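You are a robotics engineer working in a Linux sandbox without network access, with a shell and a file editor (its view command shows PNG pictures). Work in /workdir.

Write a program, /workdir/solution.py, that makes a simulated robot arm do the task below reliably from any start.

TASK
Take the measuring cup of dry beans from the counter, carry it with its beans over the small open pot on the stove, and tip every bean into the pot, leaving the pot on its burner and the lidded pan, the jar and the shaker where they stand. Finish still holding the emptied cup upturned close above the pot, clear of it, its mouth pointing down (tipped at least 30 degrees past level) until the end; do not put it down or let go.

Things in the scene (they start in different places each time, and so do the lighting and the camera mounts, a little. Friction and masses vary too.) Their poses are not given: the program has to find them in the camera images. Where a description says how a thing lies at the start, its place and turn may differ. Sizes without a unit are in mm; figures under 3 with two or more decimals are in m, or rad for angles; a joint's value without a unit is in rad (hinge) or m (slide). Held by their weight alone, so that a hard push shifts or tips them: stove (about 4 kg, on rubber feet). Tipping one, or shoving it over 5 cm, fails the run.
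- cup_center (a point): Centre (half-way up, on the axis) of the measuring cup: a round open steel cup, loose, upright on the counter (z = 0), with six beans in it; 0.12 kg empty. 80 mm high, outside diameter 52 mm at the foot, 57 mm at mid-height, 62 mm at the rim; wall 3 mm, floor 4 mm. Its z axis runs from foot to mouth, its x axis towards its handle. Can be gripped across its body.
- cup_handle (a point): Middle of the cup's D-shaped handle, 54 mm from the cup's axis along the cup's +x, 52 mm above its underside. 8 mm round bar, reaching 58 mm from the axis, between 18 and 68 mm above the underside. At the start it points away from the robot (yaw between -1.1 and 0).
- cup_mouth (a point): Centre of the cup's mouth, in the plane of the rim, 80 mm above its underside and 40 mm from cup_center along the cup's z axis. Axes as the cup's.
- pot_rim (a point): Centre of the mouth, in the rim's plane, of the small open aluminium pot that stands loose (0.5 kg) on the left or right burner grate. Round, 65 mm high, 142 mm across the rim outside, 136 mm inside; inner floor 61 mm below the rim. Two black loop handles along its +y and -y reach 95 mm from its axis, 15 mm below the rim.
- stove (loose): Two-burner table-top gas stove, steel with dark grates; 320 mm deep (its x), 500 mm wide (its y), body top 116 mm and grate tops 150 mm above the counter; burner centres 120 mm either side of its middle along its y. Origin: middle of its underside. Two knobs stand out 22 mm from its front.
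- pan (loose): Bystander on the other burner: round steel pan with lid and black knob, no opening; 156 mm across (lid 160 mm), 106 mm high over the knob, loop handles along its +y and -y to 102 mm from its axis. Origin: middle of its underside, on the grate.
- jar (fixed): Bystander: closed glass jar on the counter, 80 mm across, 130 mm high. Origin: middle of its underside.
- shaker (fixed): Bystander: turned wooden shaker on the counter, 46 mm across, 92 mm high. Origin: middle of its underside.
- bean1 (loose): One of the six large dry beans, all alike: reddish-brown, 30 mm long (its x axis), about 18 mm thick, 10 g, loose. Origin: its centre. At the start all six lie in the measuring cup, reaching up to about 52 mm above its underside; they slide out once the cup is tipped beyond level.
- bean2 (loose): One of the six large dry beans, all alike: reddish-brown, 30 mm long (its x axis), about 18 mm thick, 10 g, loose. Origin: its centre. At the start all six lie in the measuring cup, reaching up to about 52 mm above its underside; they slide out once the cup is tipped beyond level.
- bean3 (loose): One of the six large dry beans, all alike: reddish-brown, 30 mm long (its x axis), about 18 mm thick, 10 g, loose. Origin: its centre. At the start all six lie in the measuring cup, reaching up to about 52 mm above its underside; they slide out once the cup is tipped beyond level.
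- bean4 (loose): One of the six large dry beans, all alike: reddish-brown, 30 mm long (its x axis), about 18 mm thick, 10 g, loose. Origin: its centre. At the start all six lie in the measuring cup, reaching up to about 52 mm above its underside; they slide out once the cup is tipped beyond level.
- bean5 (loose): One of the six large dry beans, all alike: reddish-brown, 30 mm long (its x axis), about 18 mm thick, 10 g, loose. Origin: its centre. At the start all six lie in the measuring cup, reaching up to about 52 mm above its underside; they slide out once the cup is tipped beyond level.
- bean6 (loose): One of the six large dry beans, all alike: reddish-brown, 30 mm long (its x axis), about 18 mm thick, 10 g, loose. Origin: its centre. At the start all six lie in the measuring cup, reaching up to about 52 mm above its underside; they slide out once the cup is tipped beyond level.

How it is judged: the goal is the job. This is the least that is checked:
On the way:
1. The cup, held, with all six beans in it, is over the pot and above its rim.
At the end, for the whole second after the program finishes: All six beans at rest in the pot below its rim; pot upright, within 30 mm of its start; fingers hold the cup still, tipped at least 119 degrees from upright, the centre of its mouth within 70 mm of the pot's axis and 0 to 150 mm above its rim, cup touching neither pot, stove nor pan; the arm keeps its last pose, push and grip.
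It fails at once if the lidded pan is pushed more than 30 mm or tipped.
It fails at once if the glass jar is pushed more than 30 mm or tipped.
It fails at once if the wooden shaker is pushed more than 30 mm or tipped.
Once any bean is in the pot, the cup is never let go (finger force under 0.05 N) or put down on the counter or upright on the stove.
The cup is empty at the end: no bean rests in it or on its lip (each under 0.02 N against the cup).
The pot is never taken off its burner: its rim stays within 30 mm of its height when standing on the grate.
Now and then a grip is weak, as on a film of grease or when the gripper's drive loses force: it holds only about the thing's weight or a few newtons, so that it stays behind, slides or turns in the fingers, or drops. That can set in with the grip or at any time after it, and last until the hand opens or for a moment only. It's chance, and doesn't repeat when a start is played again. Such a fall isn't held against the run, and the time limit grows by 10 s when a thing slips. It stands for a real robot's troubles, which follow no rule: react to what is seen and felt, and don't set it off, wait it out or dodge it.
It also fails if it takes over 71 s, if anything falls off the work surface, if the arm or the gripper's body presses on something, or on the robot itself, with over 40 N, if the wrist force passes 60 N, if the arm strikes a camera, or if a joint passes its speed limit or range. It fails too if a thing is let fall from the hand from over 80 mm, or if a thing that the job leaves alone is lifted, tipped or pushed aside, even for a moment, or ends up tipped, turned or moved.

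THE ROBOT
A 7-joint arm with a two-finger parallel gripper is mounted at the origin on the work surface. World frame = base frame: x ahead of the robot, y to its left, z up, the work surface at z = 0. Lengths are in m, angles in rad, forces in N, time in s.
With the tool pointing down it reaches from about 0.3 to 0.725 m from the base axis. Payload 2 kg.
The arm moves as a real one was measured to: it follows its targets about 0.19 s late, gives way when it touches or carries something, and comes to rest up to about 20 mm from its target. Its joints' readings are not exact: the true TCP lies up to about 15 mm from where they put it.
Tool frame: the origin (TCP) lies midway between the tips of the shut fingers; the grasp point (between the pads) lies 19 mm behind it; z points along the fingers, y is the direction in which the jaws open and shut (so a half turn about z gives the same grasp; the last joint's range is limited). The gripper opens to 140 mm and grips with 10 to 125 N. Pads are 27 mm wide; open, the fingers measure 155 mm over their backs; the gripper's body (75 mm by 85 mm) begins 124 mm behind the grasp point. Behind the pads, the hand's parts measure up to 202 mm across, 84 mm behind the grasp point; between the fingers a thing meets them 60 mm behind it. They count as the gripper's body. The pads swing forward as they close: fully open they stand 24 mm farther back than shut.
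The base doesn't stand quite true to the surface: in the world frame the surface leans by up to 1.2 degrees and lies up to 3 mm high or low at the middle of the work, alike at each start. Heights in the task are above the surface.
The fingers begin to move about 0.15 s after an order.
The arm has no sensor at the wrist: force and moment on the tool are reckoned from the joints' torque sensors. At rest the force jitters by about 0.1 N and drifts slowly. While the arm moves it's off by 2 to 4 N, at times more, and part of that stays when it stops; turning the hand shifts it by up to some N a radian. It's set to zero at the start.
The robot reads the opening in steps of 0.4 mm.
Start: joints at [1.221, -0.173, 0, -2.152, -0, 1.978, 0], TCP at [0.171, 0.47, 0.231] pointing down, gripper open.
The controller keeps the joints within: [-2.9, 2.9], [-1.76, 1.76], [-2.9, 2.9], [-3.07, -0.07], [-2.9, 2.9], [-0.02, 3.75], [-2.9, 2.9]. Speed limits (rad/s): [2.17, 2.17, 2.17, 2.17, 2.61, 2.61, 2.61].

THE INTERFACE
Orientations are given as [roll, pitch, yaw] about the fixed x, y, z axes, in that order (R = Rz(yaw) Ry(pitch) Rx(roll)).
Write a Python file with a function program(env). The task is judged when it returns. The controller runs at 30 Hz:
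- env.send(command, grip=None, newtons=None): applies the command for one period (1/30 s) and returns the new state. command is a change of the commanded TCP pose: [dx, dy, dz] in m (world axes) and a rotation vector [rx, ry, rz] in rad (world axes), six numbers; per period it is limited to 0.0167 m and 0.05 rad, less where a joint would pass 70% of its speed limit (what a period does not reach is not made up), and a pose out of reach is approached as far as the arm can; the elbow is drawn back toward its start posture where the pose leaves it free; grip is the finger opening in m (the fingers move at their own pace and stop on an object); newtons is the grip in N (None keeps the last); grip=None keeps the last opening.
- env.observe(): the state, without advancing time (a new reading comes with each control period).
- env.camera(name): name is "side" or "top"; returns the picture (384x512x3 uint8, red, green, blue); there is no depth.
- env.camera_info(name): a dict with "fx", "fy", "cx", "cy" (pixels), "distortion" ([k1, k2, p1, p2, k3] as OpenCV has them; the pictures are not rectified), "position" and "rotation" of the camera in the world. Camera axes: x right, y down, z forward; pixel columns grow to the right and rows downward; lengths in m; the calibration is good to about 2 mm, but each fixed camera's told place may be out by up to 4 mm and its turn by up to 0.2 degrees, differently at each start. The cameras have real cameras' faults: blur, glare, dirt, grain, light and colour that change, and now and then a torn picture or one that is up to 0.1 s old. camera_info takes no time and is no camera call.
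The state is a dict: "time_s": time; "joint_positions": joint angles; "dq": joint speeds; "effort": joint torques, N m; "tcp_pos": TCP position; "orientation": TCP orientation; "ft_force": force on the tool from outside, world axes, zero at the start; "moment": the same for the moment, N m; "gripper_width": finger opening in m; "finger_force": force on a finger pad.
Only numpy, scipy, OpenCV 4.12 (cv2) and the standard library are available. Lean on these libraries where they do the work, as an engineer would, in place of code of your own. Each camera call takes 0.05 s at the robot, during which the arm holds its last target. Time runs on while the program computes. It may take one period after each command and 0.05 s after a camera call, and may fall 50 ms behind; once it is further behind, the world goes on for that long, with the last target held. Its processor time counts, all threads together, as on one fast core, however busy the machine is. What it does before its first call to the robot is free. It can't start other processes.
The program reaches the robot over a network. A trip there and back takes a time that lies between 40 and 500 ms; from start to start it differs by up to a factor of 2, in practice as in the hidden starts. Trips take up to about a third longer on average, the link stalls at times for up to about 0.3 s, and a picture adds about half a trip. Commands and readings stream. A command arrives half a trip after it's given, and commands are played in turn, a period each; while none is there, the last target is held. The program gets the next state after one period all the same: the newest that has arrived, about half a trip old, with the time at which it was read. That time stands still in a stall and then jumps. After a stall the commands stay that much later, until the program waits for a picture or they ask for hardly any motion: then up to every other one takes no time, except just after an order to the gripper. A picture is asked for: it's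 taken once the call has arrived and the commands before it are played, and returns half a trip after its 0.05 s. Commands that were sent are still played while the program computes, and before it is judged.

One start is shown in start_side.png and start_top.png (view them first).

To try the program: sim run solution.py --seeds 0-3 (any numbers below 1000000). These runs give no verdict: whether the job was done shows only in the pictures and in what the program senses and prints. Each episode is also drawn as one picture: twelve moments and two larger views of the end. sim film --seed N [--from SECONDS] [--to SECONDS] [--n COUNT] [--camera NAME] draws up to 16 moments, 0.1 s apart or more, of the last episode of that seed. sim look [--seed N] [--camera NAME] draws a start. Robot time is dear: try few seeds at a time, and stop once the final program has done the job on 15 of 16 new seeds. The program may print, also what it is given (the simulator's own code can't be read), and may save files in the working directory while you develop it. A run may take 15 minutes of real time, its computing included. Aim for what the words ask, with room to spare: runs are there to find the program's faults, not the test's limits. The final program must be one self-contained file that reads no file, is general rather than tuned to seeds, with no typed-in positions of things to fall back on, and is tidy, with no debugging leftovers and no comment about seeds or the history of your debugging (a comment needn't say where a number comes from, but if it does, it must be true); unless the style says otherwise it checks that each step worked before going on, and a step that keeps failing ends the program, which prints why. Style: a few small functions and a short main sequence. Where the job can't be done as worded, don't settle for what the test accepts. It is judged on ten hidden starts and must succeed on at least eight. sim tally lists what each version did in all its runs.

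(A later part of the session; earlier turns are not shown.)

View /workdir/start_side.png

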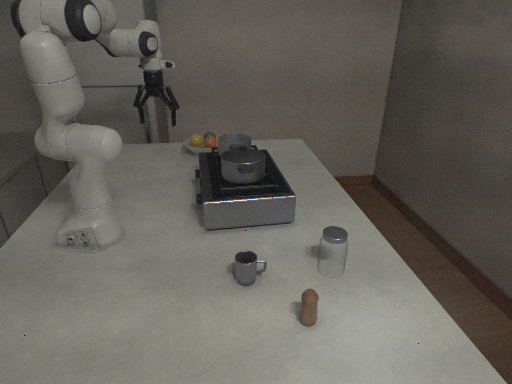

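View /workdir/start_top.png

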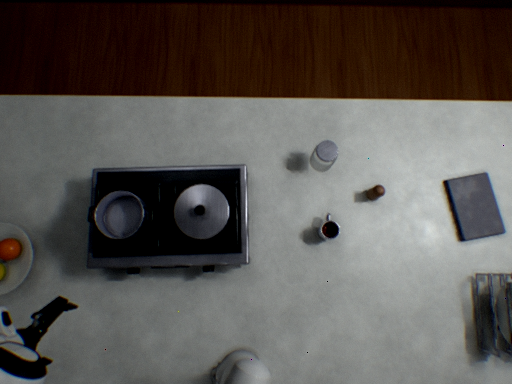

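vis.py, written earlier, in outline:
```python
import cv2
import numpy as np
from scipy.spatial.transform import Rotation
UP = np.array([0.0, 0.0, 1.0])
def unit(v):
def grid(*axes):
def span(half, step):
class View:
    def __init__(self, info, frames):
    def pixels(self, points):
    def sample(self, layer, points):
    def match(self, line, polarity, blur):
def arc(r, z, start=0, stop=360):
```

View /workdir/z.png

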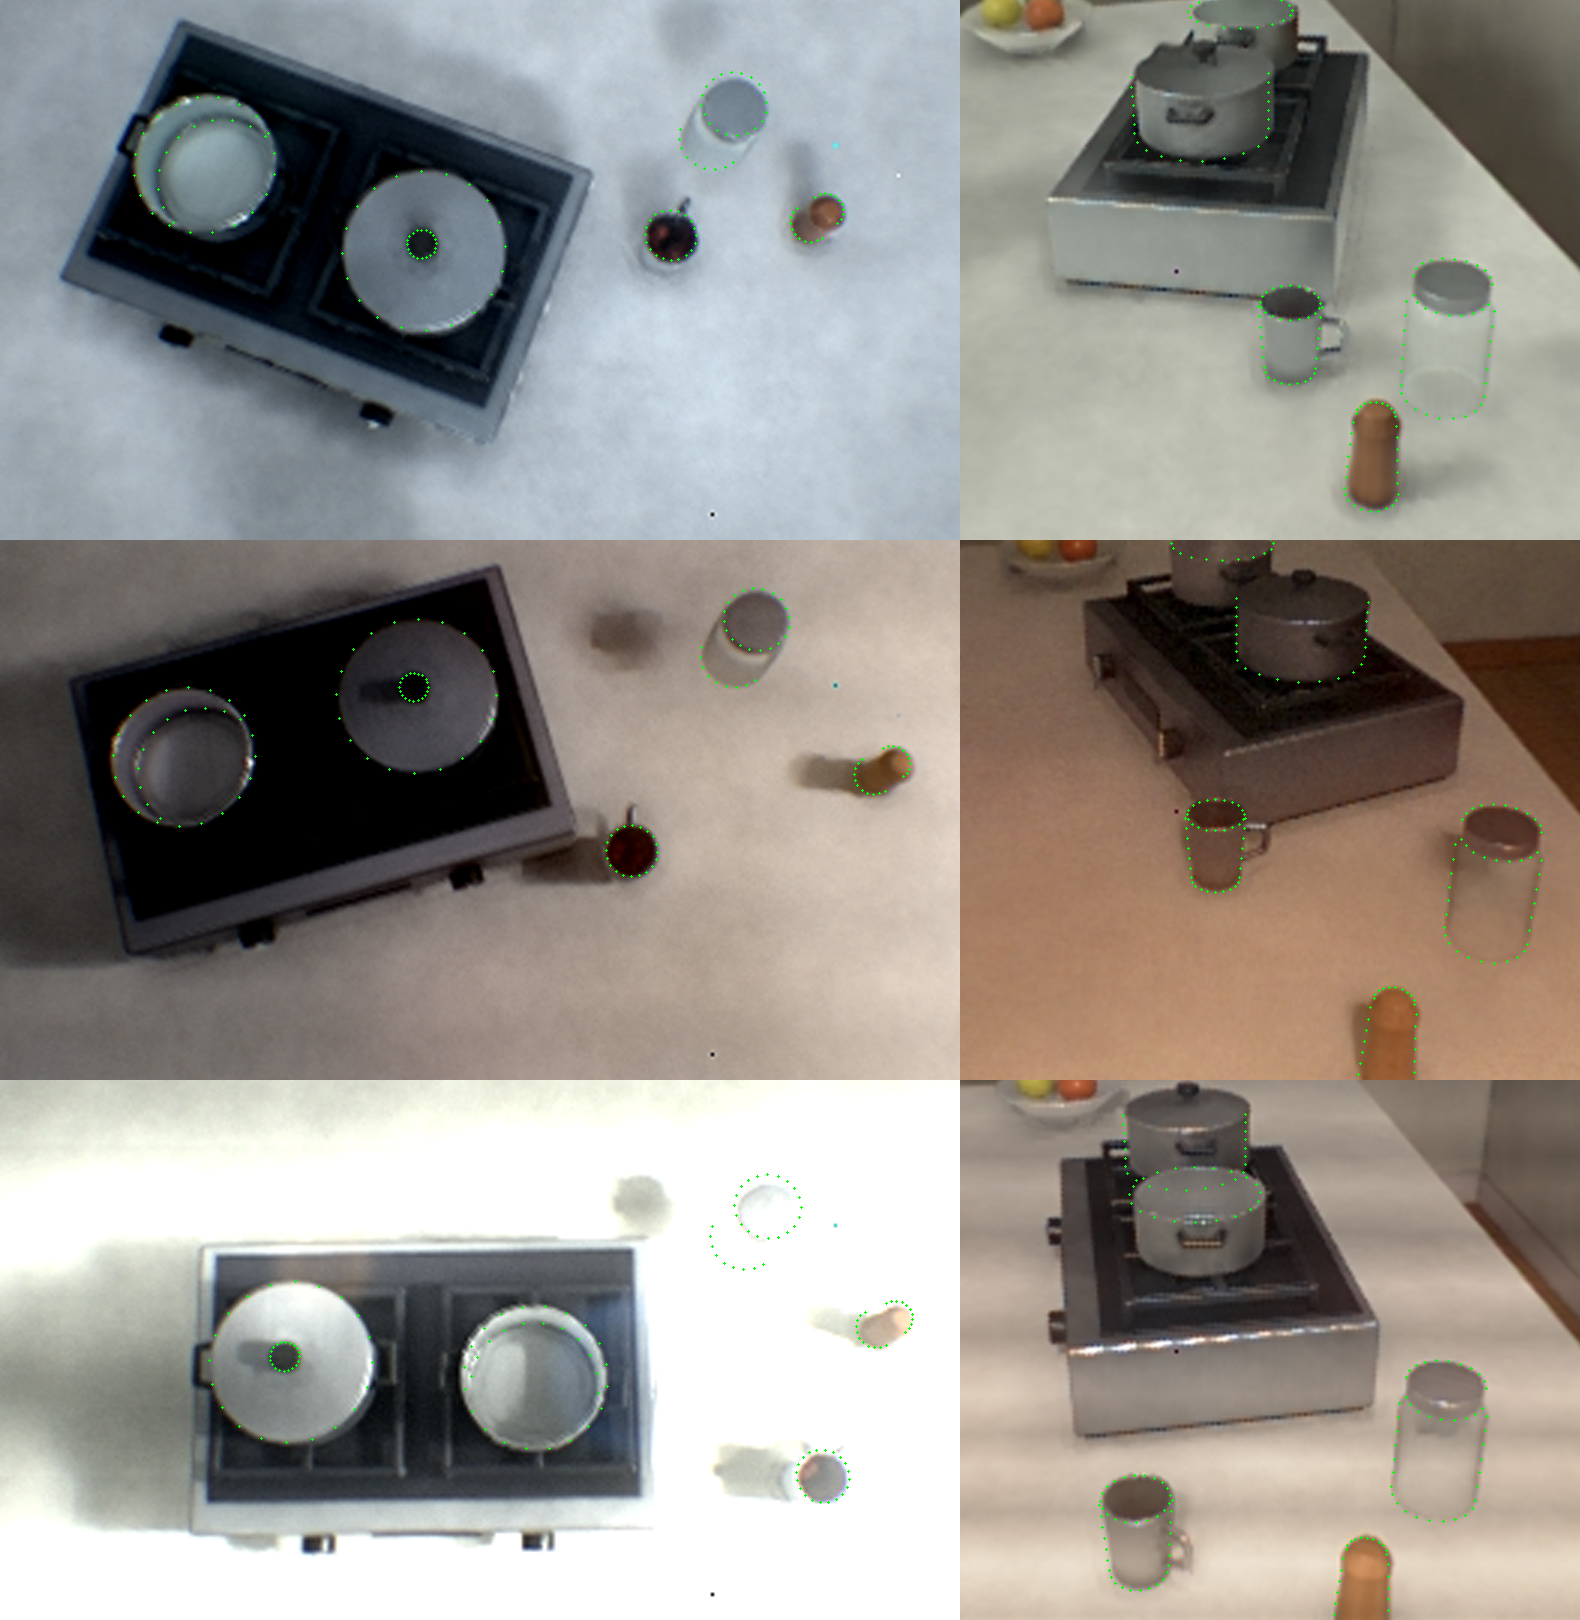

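```bash
cd /workdir; sed -n '1,/^rows=/p' t1.py | sed 's/\.036/.034/g' > t2.py; cat >> t2.py <<'E'
def rz(a): return Rotation.from_euler('z',a).as_matrix()
HANDLE=np.array([[.033,0,.064],[.04,0,.064],[.047,0,.063],[.052,0,.059],[.054,0,.052],[.054,0,.044],[.053,0,.036],[.049,0,.028],[.042,0,.023],[.033,0,.022]])
def handle(V,cup):
    yaws=np.arange(-3.14,3.14,.05); bar=cup+HANDLE@rz(yaws).transpose(0,2,1); s=0
    for n,v in V.items():
        b=bar[:,:5] if n=='top' else bar
        side=unit(np.cross(np.gradient(b,axis=1),v.eye-b))*.0045
        s=s+v.match(b+side,0,.7)+v.match(b-side,0,.7)
    m=(yaws>-1.3)&(yaws<.2)
    return yaws[m][s[m].argmax()],s[m].max()/4,yaws[s.argmax()],bar[m][s[m].argmax()]
def stove(V,pot,pan):
    d=(pot-pan)*np.sign(pot[1]-pan[1]); p0=np.r_[(pot+pan)[:2]/2,np.arctan2(-d[0],d[1])]
    c=np.array([[-.16,-.25,.116],[.16,-.25,.116],[.16,.25,.116],[-.16,.25,.116]])
    ring=np.vstack([np.linspace(c[i-1],c[i],12) for i in range(4)])
    ring=np.vstack([np.linspace(c[i-1],c[i],12,endpoint=False) for i in range(4)])
    P=p0+grid(span(.03,.003),span(.018,.003),span(.1,.01))
    L=ring@rz(P[:,2]).transpose(0,2,1)+np.c_[P[:,:2],0*P[:,0]][:,None]
    s=sum(v.match(L,0,1.3) for v in V.values())
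    return p0,P[s.argmax()],s.max()/2,L[s.argmax()]
S=[]
for k,d in enumerate(D):
    V={c:View(d[c+'_info'],d[c]) for c in('top','side')}
    o={nm:find(V,m,z)[0][1] for nm,m,z in(('cup',CUP,0),('jar',JAR,0),('sh',SH,0),('pot',POT,.15),('pan',PAN,.15))}
    h=handle(V,o['cup']); st=stove(V,o['pot'],o['pan']); o['h']=h[0];o['stove']=st[1]; S.append(o)
    loc=rz(st[1][2]).T@(o['cup']-np.r_[st[1][:2],0])
    print(k,np.round(h[:3],2),st[1].round(3),(st[1]-st[0]).round(3),round(st[2],2),loc.round(3))
    t=[]
    for c,v in V.items():
        im=cv2.resize(v.image.astype(np.uint8),None,fx=4,fy=4,interpolation=cv2.INTER_CUBIC)
        for u in v.pixels(np.vstack([h[3],st[3]]))*4+1.5: cv2.circle(im,tuple(int(round(a)) for a in u),1,(0,255,0),-1)
        x,y=(v.pixels(o['cup']+[0,0,.05])*4).astype(int); t.append(im[y-130:y+70,x-120:x+80])
    rows.append(np.hstack(t))
pickle.dump(S,open('scenes.pkl','wb'))
cv2.imwrite('z.png',np.vstack([np.hstack(rows[i:i+4]) for i in range(0,16,4)])[...,::-1])
E
python3 t2.py
```

View /workdir/z.png

```text
0 [-0.49  0.38 -0.49] [ 0.596  0.148 -0.382] [ 0.006 -0.003  0.02 ] 0.68 [ 0.127 -0.353 -0.008]
1 [-0.64  0.46 -0.64] [ 0.604  0.236 -0.2  ] [ 0.     0.003 -0.01 ] 0.69 [-0.171 -0.59  -0.001]
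2 [-0.79  0.31 -0.79] [0.646 0.173 0.353] [0.003 0.006 0.07 ] 0.65 [-0.328 -0.265 -0.002]
3 [0.16 0.17 0.36] [ 0.622  0.227 -0.074] [ 0.006  0.003 -0.02 ] 0.71 [-0.009 -0.569  0.003]
4 [-0.24  0.44 -0.24] [0.677 0.167 0.255] [-0.003  0.     0.05 ] 0.55 [-0.36  -0.427  0.002]
5 [0.01 0.49 0.01] [0.601 0.173 0.316] [-0.006  0.003  0.05 ] 0.61 [-0.2   -0.3   -0.002]
6 [-1.04  0.33 -1.04] [ 0.626  0.094 -0.17 ] [-0.003  0.006 -0.05 ] 0.66 [-0.054 -0.396  0.002]
7 [-0.59  0.44 -0.59] [ 0.55   0.222 -0.26 ] [ 0.012 -0.006  0.03 ] 0.71 [ 0.12  -0.528  0.   ]
8 [-0.69  0.36 -0.69] [0.5   0.23  0.116] [ 0.003  0.006 -0.09 ] 0.63 [-0.077 -0.557 -0.002]
9 [-0.44  0.28 -0.44] [0.616 0.207 0.086] [0.006 0.    0.   ] 0.65 [-0.084 -0.387  0.004]
10 [-0.69  0.19  1.01] [ 0.508  0.068 -0.   ] [0.006 0.009 0.07 ] 0.56 [-0.106 -0.443  0.002]
11 [-0.89  0.13  1.01] [0.539 0.229 0.221] [-0.003  0.003 -0.09 ] 0.57 [-0.084 -0.398 -0.001]
12 [-0.19  0.29 -0.19] [0.534 0.311 0.384] [-0.006  0.012  0.06 ] 0.49 [-0.221 -0.584  0.001]
13 [-0.59  0.26 -0.59] [0.593 0.164 0.3  ] [-0.003 -0.009  0.08 ] 0.55 [-0.234 -0.337  0.   ]
14 [-0.79  0.27  0.71] [0.569 0.159 0.132] [-0.003  0.003 -0.03 ] 0.67 [-0.215 -0.546 -0.004]
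15 [-0.59  0.35 -0.59] [ 0.605  0.119 -0.395] [ 0.006  0.    -0.02 ] 0.63 [ 0.026 -0.4   -0.003]
```

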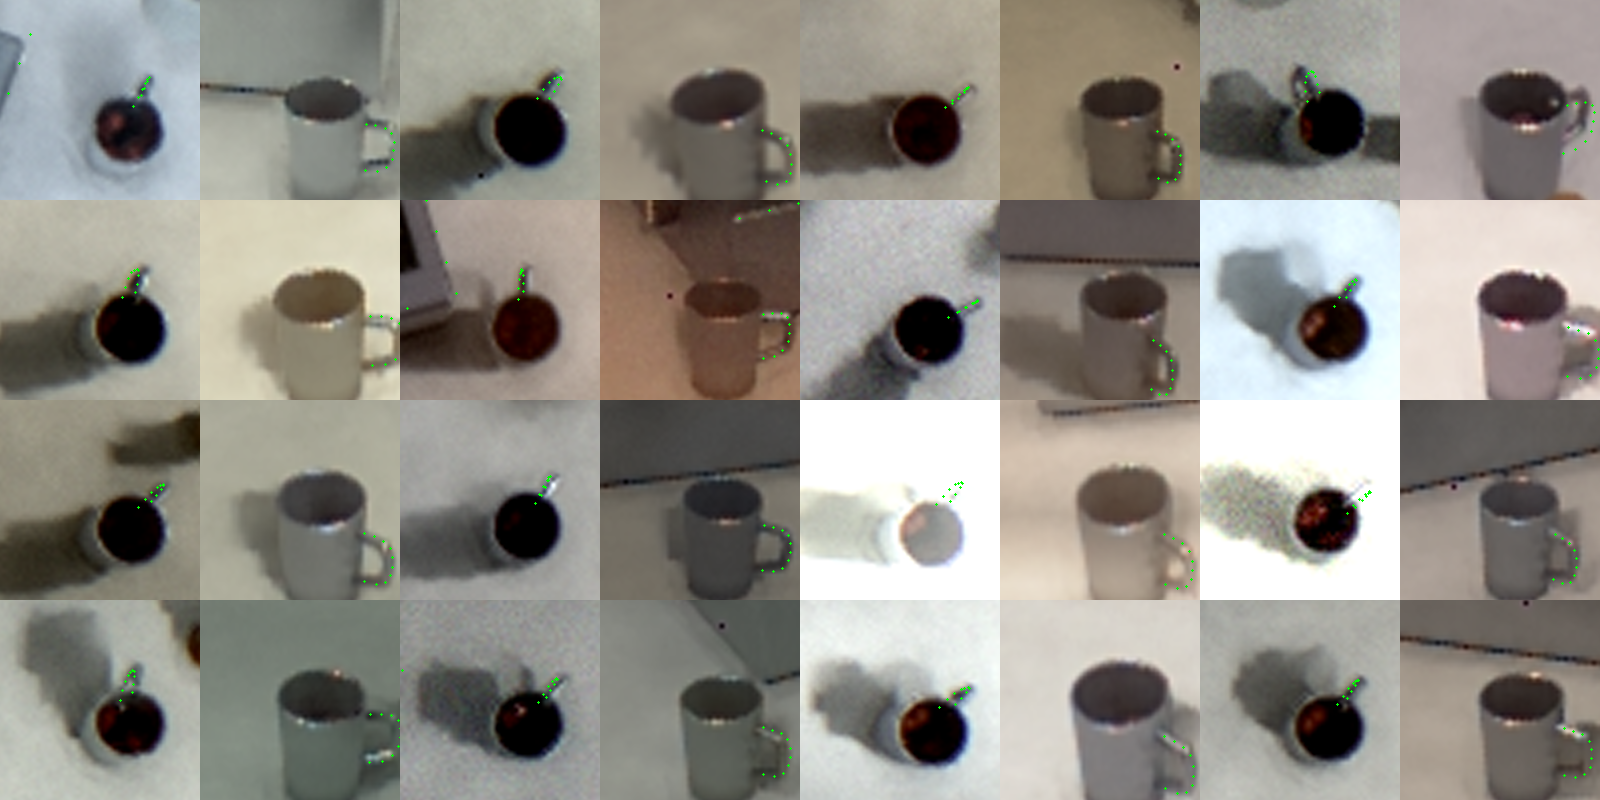

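```bash
cd /workdir; cat > kin.py <<'E'
from vis import *
import pickle
Q0=np.array([1.221,-0.173,0,-2.152,0,1.978,0])
LO=np.array([-2.9,-1.76,-2.9,-3.07,-2.9,-.02,-2.9]);HI=np.array([2.9,1.76,2.9,-.07,2.9,3.75,2.9])
LINKS=list(zip([0,0,0,.0825,-.0825,0,.088],[.333,0,.316,0,.384,0,.351],np.radians([0,-90,90,90,-90,90,90])))
def frames(q):
    T=np.eye(4);out=[]
    for (a,d,al),t in zip(LINKS,q.T):
        A=np.eye(4);A[:3,:3]=Rotation.from_euler('x',al).as_matrix();A[:3,3]=A[:3,:3]@[a,0,d]
        Z=np.tile(np.eye(4),(len(q),1,1));Z[:,0,0]=Z[:,1,1]=np.cos(t);Z[:,1,0]=np.sin(t);Z[:,0,1]=-np.sin(t)
        T=T@A@Z;out.append(T)
    return np.stack(out,1)
def ik(q,p,R,n=4):
    for _ in range(n):
        F=frames(q);tip=F[:,-1]
        e=np.c_[p-tip[:,:3,3],Rotation.from_matrix(R@tip[:,:3,:3].transpose(0,2,1)).as_rotvec()]
        ax=F[:,:,:3,2];J=np.concatenate([np.cross(ax,tip[:,None,:3,3]-F[:,:,:3,3]),ax],2).transpose(0,2,1)
        b=.3*(Q0-q)
        dq=b+(J.transpose(0,2,1)@np.linalg.solve(J@J.transpose(0,2,1)+1e-5*np.eye(6),e[...,None]-J@b[...,None]))[...,0]
        q=q+dq/np.maximum(1,abs(dq).max(1,keepdims=True)/.3)
    return q,np.linalg.norm(e,axis=1)
def hand(h,lean,roll=0):
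    h,lean,roll=np.broadcast_arrays(h,lean,roll)
    return Rotation.from_euler('ZYZ',np.stack([h,np.pi-lean,np.pi+roll],-1)).as_matrix()
if __name__=='__main__':
  np.set_printoptions(linewidth=200,precision=2,suppress=True)
  print(hand(0.,0.5))
  for pot in ([.5,-.06],[.62,-.03],[.5,.11],[.5,.42],[.65,.3],[.68,.36]):
    print('pot',pot)
    az=np.arctan2(pot[1],pot[0])
    for th in (35,50):
      C=grid(np.radians([-90,-70,-50,-30,30,50,70,90]),[-1,1]);C=C[C[:,0]*C[:,1]>0] if 0 else C;t=np.radians(th);N=len(C)
      q=np.tile(Q0,(N,1));q[:,0]=az;p0=frames(q)[:,-1,:3,3];p=np.r_[pot,.30]
      for s in np.linspace(0,1,15): q,e=ik(q,p0+(p-p0)*s,hand(az+C[:,0]*s,t*s))
      m=np.full(N,9.);qs=q.copy();tr=0;dm=0
      for s in np.linspace(0,1,30):
        lean=t+(np.radians(140)-2*t)*s**2;R=hand(az+C[:,0],lean,C[:,1]*np.radians(170)*min(1,s*1.3))
        q2,e=ik(q,p+R[:,:,2]*.06*s,R);dm=np.maximum(dm,abs(q2-q)[:,:6].max(1));q=q2
        m=np.minimum(m,np.minimum(q-LO,HI-q).min(1))
      F=frames(q)
      for i in range(N):
        if m[i]>.05: print(th,np.degrees(C[i,0]).round(),C[i,1],round(m[i],2),round(dm[i],2),qs[i],q[i],F[i,4,:3,3])
E
python3 kin.py
```

```text
[[ 0.88  0.    0.48]
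 [ 0.   -1.    0.  ]
 [ 0.48  0.   -0.88]]
pot [0.5, -0.06]
35 -90.0 -1.0 0.83 0.06 [ 0.66 -0.05 -0.4  -1.94 -0.58  1.62  2.07] [ 0.97  0.68 -0.58 -1.93 -1.05  1.26 -0.56] [0.48 0.24 0.29]
35 -70.0 -1.0 0.76 0.07 [ 0.51 -0.26 -0.23 -2.19 -0.69  1.81  1.85] [ 1.04  0.43 -0.54 -2.27 -1.33  1.38 -0.37] [0.39 0.22 0.3 ]
35 -50.0 -1.0 0.43 0.09 [ 0.36 -0.46 -0.14 -2.41 -0.73  2.06  1.55] [ 0.96  0.19 -0.45 -2.59 -1.69  1.42 -0.2 ] [0.31 0.18 0.3 ]
35 -30.0 -1.0 0.16 0.11 [ 0.23 -0.64 -0.13 -2.59 -0.68  2.32  1.13] [ 0.76 -0.02 -0.35 -2.87 -2.15  1.46 -0.08] [0.24 0.1  0.31]
35 30.0 1.0 0.2 0.31 [ 0.45 -0.84 -0.7  -2.63 -0.27  2.45 -0.44] [ 0.54 -0.06 -1.19 -2.87  2.12  1.5   0.06] [ 0.21 -0.16  0.31]
35 50.0 1.0 0.42 0.18 [ 0.67 -0.84 -0.93 -2.46 -0.21  2.26 -0.85] [ 0.98 -0.94 -1.74 -2.6   1.28  2.17  0.26] [ 0.25 -0.24  0.3 ]
35 70.0 1.0 0.67 0.12 [ 0.94 -0.86 -1.14 -2.23 -0.21  2.02 -1.15] [ 1.16 -1.09 -1.85 -2.34  0.82  2.    0.64] [ 0.31 -0.3   0.28]
35 90.0 1.0 0.51 0.06 [ 1.26 -0.97 -1.3  -1.96 -0.32  1.74 -1.35] [ 1.39 -1.25 -1.9  -2.    0.53  1.71  0.91] [ 0.39 -0.34  0.26]
50 -90.0 -1.0 0.72 0.04 [ 0.82  0.09 -0.46 -1.9  -0.71  1.51  2.18] [ 0.92  0.48 -0.53 -1.96 -1.    1.34 -0.59] [0.47 0.24 0.36]
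50 -70.0 -1.0 0.76 0.03 [ 0.63 -0.19 -0.2  -2.23 -0.9   1.72  2.07] [ 0.94  0.21 -0.45 -2.31 -1.3   1.48 -0.47] [0.38 0.21 0.37]
50 -50.0 -1.0 0.43 0.04 [ 0.43 -0.47 -0.07 -2.53 -1.02  2.02  1.85] [ 0.81 -0.06 -0.33 -2.63 -1.66  1.6  -0.39] [0.3  0.16 0.37]
50 -30.0 -1.0 0.17 0.07 [ 0.14 -0.72  0.01 -2.77 -1.03  2.46  1.49] [ 0.57 -0.32 -0.25 -2.9  -2.12  1.81 -0.34] [0.24 0.08 0.38]
50 30.0 1.0 0.17 0.21 [ 0.39 -1.   -0.83 -2.85 -0.23  2.75 -0.62] [ 0.35 -0.49 -0.93 -2.86  2.    2.2   0.15] [ 0.22 -0.15  0.38]
50 50.0 1.0 0.42 0.11 [ 0.64 -1.05 -1.08 -2.61 -0.18  2.44 -1.  ] [ 0.74 -0.45 -1.42 -2.63  1.45  2.03  0.4 ] [ 0.26 -0.22  0.37]
50 70.0 1.0 0.66 0.06 [ 0.93 -1.09 -1.26 -2.3  -0.2   2.1  -1.24] [ 1.09 -0.86 -1.71 -2.37  0.82  2.06  0.74] [ 0.31 -0.29  0.35]
50 90.0 1.0 0.54 0.04 [ 1.27 -1.2  -1.37 -1.95 -0.3   1.73 -1.38] [ 1.36 -1.06 -1.83 -2.02  0.47  1.76  0.96] [ 0.39 -0.34  0.34]
pot [0.62, -0.03]
35 -90.0 -1.0 0.8 0.05 [ 0.85  0.38 -0.72 -1.5  -0.35  1.66  1.82] [ 0.9   0.96 -0.65 -1.5  -1.05  1.34 -0.77] [0.56 0.27 0.27]
35 -70.0 -1.0 1.07 0.07 [ 0.77  0.09 -0.53 -1.83 -0.6   1.89  1.7 ] [ 1.02  0.69 -0.65 -1.93 -1.34  1.56 -0.51] [0.48 0.24 0.29]
35 -50.0 -1.0 0.76 0.08 [ 0.61 -0.12 -0.39 -2.08 -0.72  2.13  1.48] [ 1.02  0.45 -0.62 -2.27 -1.75  1.65 -0.27] [0.41 0.19 0.3 ]
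35 -30.0 -1.0 0.51 0.09 [ 0.46 -0.27 -0.34 -2.28 -0.71  2.4   1.12] [ 0.9   0.24 -0.58 -2.53 -2.24  1.67 -0.07] [0.35 0.12 0.31]
35 30.0 1.0 0.5 0.17 [ 0.79 -0.44 -0.91 -2.32  0.01  2.55 -0.64] [ 0.17  0.23 -0.57 -2.56  2.37  1.49  0.2 ] [ 0.34 -0.14  0.3 ]
35 50.0 1.0 0.75 0.11 [ 1.15 -0.55 -1.27 -2.13 -0.03  2.32 -0.98] [-0.11  0.4  -0.43 -2.29  1.99  1.31  0.35] [ 0.38 -0.22  0.3 ]
35 70.0 1.0 0.43 0.07 [ 1.51 -0.9  -1.44 -1.85 -0.36  1.98 -1.07] [ 1.53 -1.33 -1.83 -2.    0.68  2.12  0.8 ] [ 0.44 -0.27  0.27]
35 90.0 1.0 0.25 0.05 [ 1.8  -1.11 -1.45 -1.49 -0.53  1.6  -1.28] [ 1.76 -1.51 -1.81 -1.57  0.37  1.72  1.11] [ 0.52 -0.31  0.25]
50 -90.0 -1.0 0.97 0.05 [ 0.95  0.52 -0.77 -1.47 -0.48  1.6   1.91] [ 0.87  0.79 -0.59 -1.53 -0.97  1.42 -0.79] [0.56 0.26 0.35]
50 -70.0 -1.0 0.98 0.03 [ 0.85  0.13 -0.51 -1.89 -0.84  1.83  1.92] [ 0.96  0.49 -0.58 -1.97 -1.29  1.67 -0.61] [0.47 0.23 0.36]
50 -50.0 -1.0 0.76 0.03 [ 0.64 -0.14 -0.33 -2.21 -1.07  2.11  1.81] [ 0.89  0.22 -0.51 -2.3  -1.72  1.81 -0.44] [0.4  0.17 0.37]
50 -30.0 -1.0 0.52 0.05 [ 0.46 -0.33 -0.3  -2.44 -1.23  2.48  1.6 ] [ 0.73 -0.   -0.47 -2.55 -2.22  1.96 -0.29] [0.35 0.09 0.38]
50 30.0 -1.0 0.05 0.42 [ 0.89 -0.69 -1.09 -2.55 -0.1   2.89 -0.7 ] [ 1.36 -1.7  -1.69 -2.21 -2.85  3.18 -1.87] [ 0.4  -0.23  0.26]
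50 50.0 1.0 0.73 0.07 [ 1.15 -0.89 -1.33 -2.3  -0.17  2.52 -1.  ] [ 1.34 -1.01 -1.64 -2.33  1.15  2.57  0.54] [ 0.38 -0.2   0.37]
50 70.0 1.0 0.63 0.04 [ 1.43 -1.11 -1.44 -1.94 -0.32  2.08 -1.17] [ 1.51 -1.11 -1.79 -2.04  0.63  2.19  0.92] [ 0.44 -0.27  0.34]
50 90.0 1.0 0.43 0.03 [ 1.76 -1.3  -1.43 -1.48 -0.46  1.61 -1.33] [ 1.75 -1.33 -1.81 -1.59  0.29  1.76  1.16] [ 0.52 -0.32  0.32]
pot [0.5, 0.11]
35 -90.0 -1.0 0.85 0.06 [ 0.85 -0.03 -0.26 -1.91 -0.57  1.62  2.05] [ 1.2   0.66 -0.47 -1.9  -1.1   1.21 -0.54] [0.38 0.39 0.29]
35 -70.0 -1.0 0.78 0.07 [ 0.69 -0.23 -0.09 -2.17 -0.66  1.84  1.82] [ 1.22  0.42 -0.4  -2.25 -1.37  1.34 -0.37] [0.3  0.34 0.3 ]
35 -50.0 -1.0 0.45 0.08 [ 0.53 -0.43 -0.   -2.4  -0.67  2.11  1.5 ] [ 1.13  0.19 -0.29 -2.57 -1.71  1.41 -0.21] [0.24 0.27 0.3 ]
35 -30.0 -1.0 0.19 0.12 [ 0.41 -0.6  -0.   -2.58 -0.58  2.38  1.06] [ 0.94 -0.01 -0.21 -2.85 -2.16  1.47 -0.08] [0.2  0.18 0.31]
35 30.0 1.0 0.21 0.23 [ 0.74 -0.77 -0.65 -2.61 -0.15  2.48 -0.53] [ 0.54 -0.01 -0.84 -2.85  2.15  1.48  0.08] [ 0.26 -0.08  0.31]
35 50.0 1.0 0.45 0.16 [ 0.95 -0.75 -0.89 -2.44 -0.08  2.28 -0.94] [ 0.19  0.22 -0.6  -2.58  1.8   1.25  0.24] [ 0.33 -0.14  0.3 ]
35 70.0 1.0 0.79 0.07 [ 1.24 -0.75 -1.14 -2.21 -0.1   2.04 -1.24] [-0.03  0.42 -0.4  -2.24  1.54  1.07  0.34] [ 0.42 -0.18  0.3 ]
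35 90.0 1.0 0.47 0.06 [ 1.61 -0.92 -1.33 -1.94 -0.28  1.75 -1.38] [ 1.74 -1.29 -1.88 -1.97  0.5   1.73  0.94] [ 0.49 -0.19  0.26]
50 -90.0 -1.0 0.73 0.04 [ 1.01  0.11 -0.31 -1.87 -0.72  1.51  2.17] [ 1.14  0.48 -0.4  -1.92 -1.04  1.3  -0.58] [0.38 0.38 0.36]
50 -70.0 -1.0 0.78 0.03 [ 0.8  -0.17 -0.06 -2.21 -0.88  1.74  2.05] [ 1.11  0.21 -0.3  -2.29 -1.33  1.46 -0.47] [0.3  0.33 0.37]
50 -50.0 -1.0 0.46 0.04 [ 0.57 -0.45  0.09 -2.51 -0.97  2.09  1.81] [ 0.98 -0.04 -0.18 -2.61 -1.67  1.62 -0.4 ] [0.24 0.25 0.37]
50 -30.0 -1.0 0.2 0.1 [ 0.13 -0.74  0.3  -2.79 -0.78  2.64  1.32] [ 0.78 -0.29 -0.13 -2.87 -2.12  1.85 -0.32] [0.21 0.16 0.38]
50 30.0 1.0 0.2 0.2 [ 0.73 -0.95 -0.81 -2.84 -0.15  2.78 -0.68] [ 0.58 -0.4  -0.81 -2.84  2.03  2.12  0.18] [ 0.26 -0.06  0.38]
50 50.0 1.0 0.45 0.1 [ 0.98 -0.99 -1.07 -2.59 -0.1   2.46 -1.06] [ 0.52 -0.07 -0.89 -2.61  1.64  1.68  0.39] [ 0.32 -0.13  0.37]
50 70.0 1.0 0.71 0.06 [ 1.28 -1.03 -1.27 -2.28 -0.14  2.11 -1.29] [ 1.45 -0.9  -1.71 -2.35  0.79  2.08  0.76] [ 0.39 -0.17  0.35]
50 90.0 1.0 0.56 0.03 [ 1.63 -1.18 -1.39 -1.92 -0.28  1.73 -1.4 ] [ 1.71 -1.1  -1.82 -2.    0.44  1.78  0.99] [ 0.48 -0.19  0.33]
pot [0.5, 0.42]
35 -90.0 -1.0 0.76 0.05 [ 1.32  0.45 -0.43 -1.33 -0.42  1.6   1.83] [ 1.5   1.   -0.51 -1.34 -1.15  1.28 -0.8 ] [0.26 0.6  0.27]
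35 -70.0 -1.0 1.07 0.06 [ 1.21  0.18 -0.24 -1.7  -0.6   1.87  1.68] [ 1.53  0.69 -0.42 -1.82 -1.45  1.48 -0.54] [0.21 0.52 0.29]
35 -50.0 -1.0 0.85 0.07 [ 1.04 -0.02 -0.11 -1.98 -0.66  2.15  1.43] [ 1.44  0.45 -0.32 -2.18 -1.84  1.58 -0.32] [0.2  0.43 0.3 ]
35 -30.0 -1.0 0.61 0.1 [ 0.9  -0.16 -0.07 -2.19 -0.6   2.45  1.04] [ 1.28  0.27 -0.26 -2.44 -2.29  1.65 -0.12] [0.21 0.34 0.31]
35 30.0 1.0 0.54 0.12 [ 1.08 -0.18 -0.49 -2.2   0.45  2.49 -0.94] [ 0.59  0.26 -0.21 -2.45  2.36  1.57  0.18] [0.37 0.15 0.3 ]
35 50.0 1.0 0.85 0.07 [ 0.9  -0.02 -0.43 -1.98  0.65  2.16 -1.42] [ 0.36  0.43 -0.11 -2.19  1.95  1.44  0.35] [0.46 0.12 0.3 ]
35 70.0 1.0 1.11 0.05 [ 0.64  0.18 -0.26 -1.69  0.68  1.83 -1.73] [ 0.17  0.65  0.05 -1.82  1.61  1.31  0.53] [0.55 0.12 0.29]
35 90.0 1.0 0.81 0.04 [ 0.42  0.42 -0.02 -1.32  0.59  1.54 -1.92] [ 0.06  0.95  0.25 -1.33  1.32  1.16  0.77] [0.63 0.15 0.27]
50 -90.0 -1.0 0.92 0.05 [ 1.44  0.57 -0.48 -1.3  -0.58  1.53  1.92] [ 1.45  0.84 -0.42 -1.37 -1.07  1.35 -0.82] [0.26 0.6  0.35]
50 -70.0 -1.0 1.0 0.03 [ 1.29  0.21 -0.21 -1.77 -0.86  1.82  1.9 ] [ 1.43  0.52 -0.31 -1.85 -1.38  1.59 -0.63] [0.22 0.51 0.36]
50 -50.0 -1.0 0.86 0.04 [ 1.06 -0.04 -0.04 -2.12 -1.03  2.16  1.77] [ 1.3   0.26 -0.2  -2.21 -1.76  1.79 -0.47] [0.2  0.42 0.37]
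50 -30.0 -1.0 0.63 0.06 [ 0.83 -0.22  0.02 -2.36 -1.13  2.59  1.54] [ 1.13  0.07 -0.15 -2.44 -2.23  1.99 -0.3 ] [0.22 0.33 0.38]
50 30.0 1.0 0.62 0.33 [ 1.7  -0.54 -1.1  -2.45  0.26  2.89 -0.96] [ 0.78  0.08 -0.37 -2.45  2.24  1.97  0.32] [0.36 0.16 0.38]
50 50.0 1.0 0.86 0.07 [ 0.94 -0.05 -0.56 -2.12  1.    2.18 -1.76] [ 0.54  0.27 -0.27 -2.21  1.83  1.69  0.49] [0.45 0.13 0.37]
50 70.0 1.0 0.96 0.03 [ 0.55  0.22 -0.28 -1.76  0.95  1.76 -1.94] [ 0.31  0.5  -0.09 -1.85  1.52  1.45  0.62] [0.54 0.13 0.36]
50 90.0 1.0 0.9 0.05 [ 0.26  0.53  0.05 -1.28  0.77  1.44 -2.01] [ 0.15  0.8   0.13 -1.35  1.23  1.24  0.78] [0.63 0.15 0.35]
pot [0.65, 0.3]
35 -90.0 -1.0 0.48 0.05 [ 0.99  0.79 -0.57 -0.84 -0.21  1.47  1.68] [ 1.16  1.28 -0.67 -0.91 -1.04  1.32 -1.01] [0.45 0.53 0.26]
35 -70.0 -1.0 0.87 0.06 [ 1.11  0.42 -0.53 -1.43 -0.42  1.87  1.53] [ 1.31  0.89 -0.59 -1.58 -1.36  1.62 -0.64] [0.4  0.47 0.28]
35 -50.0 -1.0 1.06 0.07 [ 1.02  0.18 -0.41 -1.76 -0.56  2.16  1.33] [ 1.29  0.62 -0.53 -1.96 -1.78  1.75 -0.35] [0.36 0.39 0.3 ]
35 -30.0 -1.0 0.63 0.11 [ 0.89  0.03 -0.34 -1.98 -0.55  2.44  0.99] [ 1.17  0.43 -0.47 -2.23 -2.27  1.8  -0.1 ] [0.35 0.3  0.31]
35 30.0 1.0 0.49 0.11 [ 0.75  0.03 -0.44 -1.98  0.58  2.43 -1.01] [ 0.35  0.38 -0.2  -2.25  2.41  1.64  0.23] [0.45 0.07 0.3 ]
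35 50.0 1.0 0.9 0.07 [ 0.54  0.18 -0.35 -1.75  0.71  2.1  -1.41] [ 0.11  0.55 -0.08 -1.98  2.    1.5   0.42] [0.52 0.02 0.3 ]
35 70.0 1.0 0.97 0.05 [ 0.29  0.39 -0.16 -1.41  0.69  1.77 -1.66] [-0.09  0.79  0.11 -1.57  1.64  1.38  0.63] [ 0.61 -0.    0.28]
35 90.0 1.0 0.54 0.05 [ 0.08  0.74  0.13 -0.82  0.51  1.42 -1.77] [-0.19  1.22  0.42 -0.9   1.25  1.23  0.97] [0.7  0.   0.26]
50 -90.0 -1.0 0.64 0.03 [ 1.09  0.92 -0.64 -0.79 -0.36  1.42  1.73] [ 1.14  1.12 -0.57 -0.96 -0.94  1.38 -1.01] [0.45 0.53 0.33]
50 -70.0 -1.0 1.05 0.04 [ 1.21  0.44 -0.53 -1.53 -0.69  1.88  1.75] [ 1.24  0.71 -0.5  -1.61 -1.28  1.72 -0.74] [0.4  0.46 0.35]
50 -50.0 -1.0 1.07 0.04 [ 1.04  0.14 -0.34 -1.91 -0.97  2.2   1.7 ] [ 1.18  0.43 -0.43 -1.99 -1.72  1.93 -0.52] [0.36 0.37 0.37]
50 -30.0 -1.0 0.68 0.06 [ 0.85 -0.04 -0.27 -2.16 -1.13  2.58  1.52] [ 1.02  0.24 -0.36 -2.23 -2.22  2.1  -0.3 ] [0.36 0.29 0.38]
50 30.0 1.0 0.62 0.06 [ 0.89 -0.05 -0.59 -2.16  1.08  2.61 -1.49] [ 0.55  0.23 -0.37 -2.25  2.28  1.99  0.38] [0.44 0.09 0.37]
50 50.0 1.0 1.03 0.04 [ 0.55  0.14 -0.43 -1.9   1.07  2.13 -1.74] [ 0.28  0.4  -0.24 -2.01  1.87  1.72  0.56] [0.52 0.03 0.37]
50 70.0 1.0 1.04 0.03 [ 0.21  0.4  -0.18 -1.5   0.96  1.73 -1.87] [ 0.03  0.65 -0.03 -1.61  1.54  1.5   0.71] [0.61 0.   0.36]
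50 90.0 1.0 0.69 0.07 [-0.04  0.86  0.22 -0.76  0.67  1.35 -1.82] [-0.14  1.07  0.29 -0.94  1.17  1.28  0.97] [0.7  0.   0.34]
pot [0.68, 0.36]
35 -90.0 -1.0 0.31 0.04 [ 0.98  0.88 -0.55 -0.72 -0.16  1.47  1.6 ] [ 1.21  1.45 -0.96 -0.72 -0.69  1.38 -1.13] [0.45 0.55 0.26]
35 -70.0 -1.0 0.71 0.06 [ 1.07  0.65 -0.54 -1.1  -0.29  1.79  1.43] [ 1.29  1.05 -0.64 -1.32 -1.29  1.67 -0.75] [0.41 0.51 0.28]
35 -50.0 -1.0 1.0 0.07 [ 1.09  0.37 -0.49 -1.53 -0.42  2.15  1.22] [ 1.31  0.76 -0.58 -1.76 -1.74  1.85 -0.41] [0.38 0.43 0.3 ]
35 -30.0 -1.0 0.65 0.12 [ 0.99  0.2  -0.43 -1.78 -0.41  2.43  0.88] [ 1.2   0.55 -0.51 -2.03 -2.25  1.91 -0.11] [0.38 0.35 0.31]
35 30.0 1.0 0.48 0.11 [ 0.62  0.2  -0.27 -1.77  0.6   2.38 -0.99] [ 0.32  0.49 -0.08 -2.06  2.42  1.73  0.25] [0.49 0.12 0.3 ]
35 50.0 1.0 0.92 0.07 [ 0.43  0.34 -0.17 -1.51  0.68  2.06 -1.35] [ 0.09  0.66  0.06 -1.77  1.98  1.61  0.47] [0.57 0.08 0.29]
35 70.0 1.0 0.8 0.05 [ 0.21  0.6   0.04 -1.08  0.59  1.72 -1.55] [-0.09  0.96  0.27 -1.31  1.56  1.49  0.73] [0.65 0.06 0.28]
35 90.0 1.0 0.36 0.06 [ 0.11  0.84  0.25 -0.7   0.39  1.44 -1.68] [-0.18  1.4   0.76 -0.7   0.89  1.33  1.1 ] [0.71 0.06 0.26]
50 -90.0 -1.0 0.13 0.04 [ 0.94  1.23 -0.66 -0.2  -0.23  1.24  1.58] [ 1.    1.56 -0.95 -0.2  -0.55  1.26 -1.32] [0.44 0.56 0.29]
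50 -70.0 -1.0 0.88 0.03 [ 1.23  0.66 -0.61 -1.25 -0.54  1.87  1.62] [ 1.24  0.88 -0.54 -1.36 -1.21  1.77 -0.85] [0.41 0.5  0.35]
50 -50.0 -1.0 1.18 0.04 [ 1.16  0.31 -0.46 -1.72 -0.85  2.24  1.59] [ 1.22  0.58 -0.48 -1.8  -1.66  2.02 -0.58] [0.39 0.41 0.36]
50 -30.0 -1.0 0.7 0.06 [ 0.99  0.12 -0.39 -1.99 -1.02  2.62  1.43] [ 1.06  0.38 -0.39 -2.04 -2.2   2.19 -0.31] [0.39 0.33 0.38]
50 30.0 1.0 0.61 0.06 [ 0.68  0.12 -0.34 -1.98  1.12  2.56 -1.47] [ 0.5   0.35 -0.24 -2.06  2.29  2.04  0.42] [0.48 0.14 0.37]
50 50.0 1.0 1.04 0.04 [ 0.43  0.29 -0.24 -1.7   1.06  2.11 -1.68] [ 0.24  0.52 -0.1  -1.81  1.86  1.8   0.61] [0.56 0.09 0.36]
50 70.0 1.0 0.95 0.04 [ 0.13  0.59  0.02 -1.23  0.88  1.74 -1.75] [ 0.01  0.81  0.13 -1.35  1.47  1.59  0.81] [0.65 0.06 0.35]
50 90.0 1.0 0.11 0.18 [ 0.04  1.22  0.44 -0.18  0.45  1.23 -1.6 ] [-0.03  1.61  1.13 -0.18  0.37  1.26  1.36] [0.71 0.04 0.28]
```

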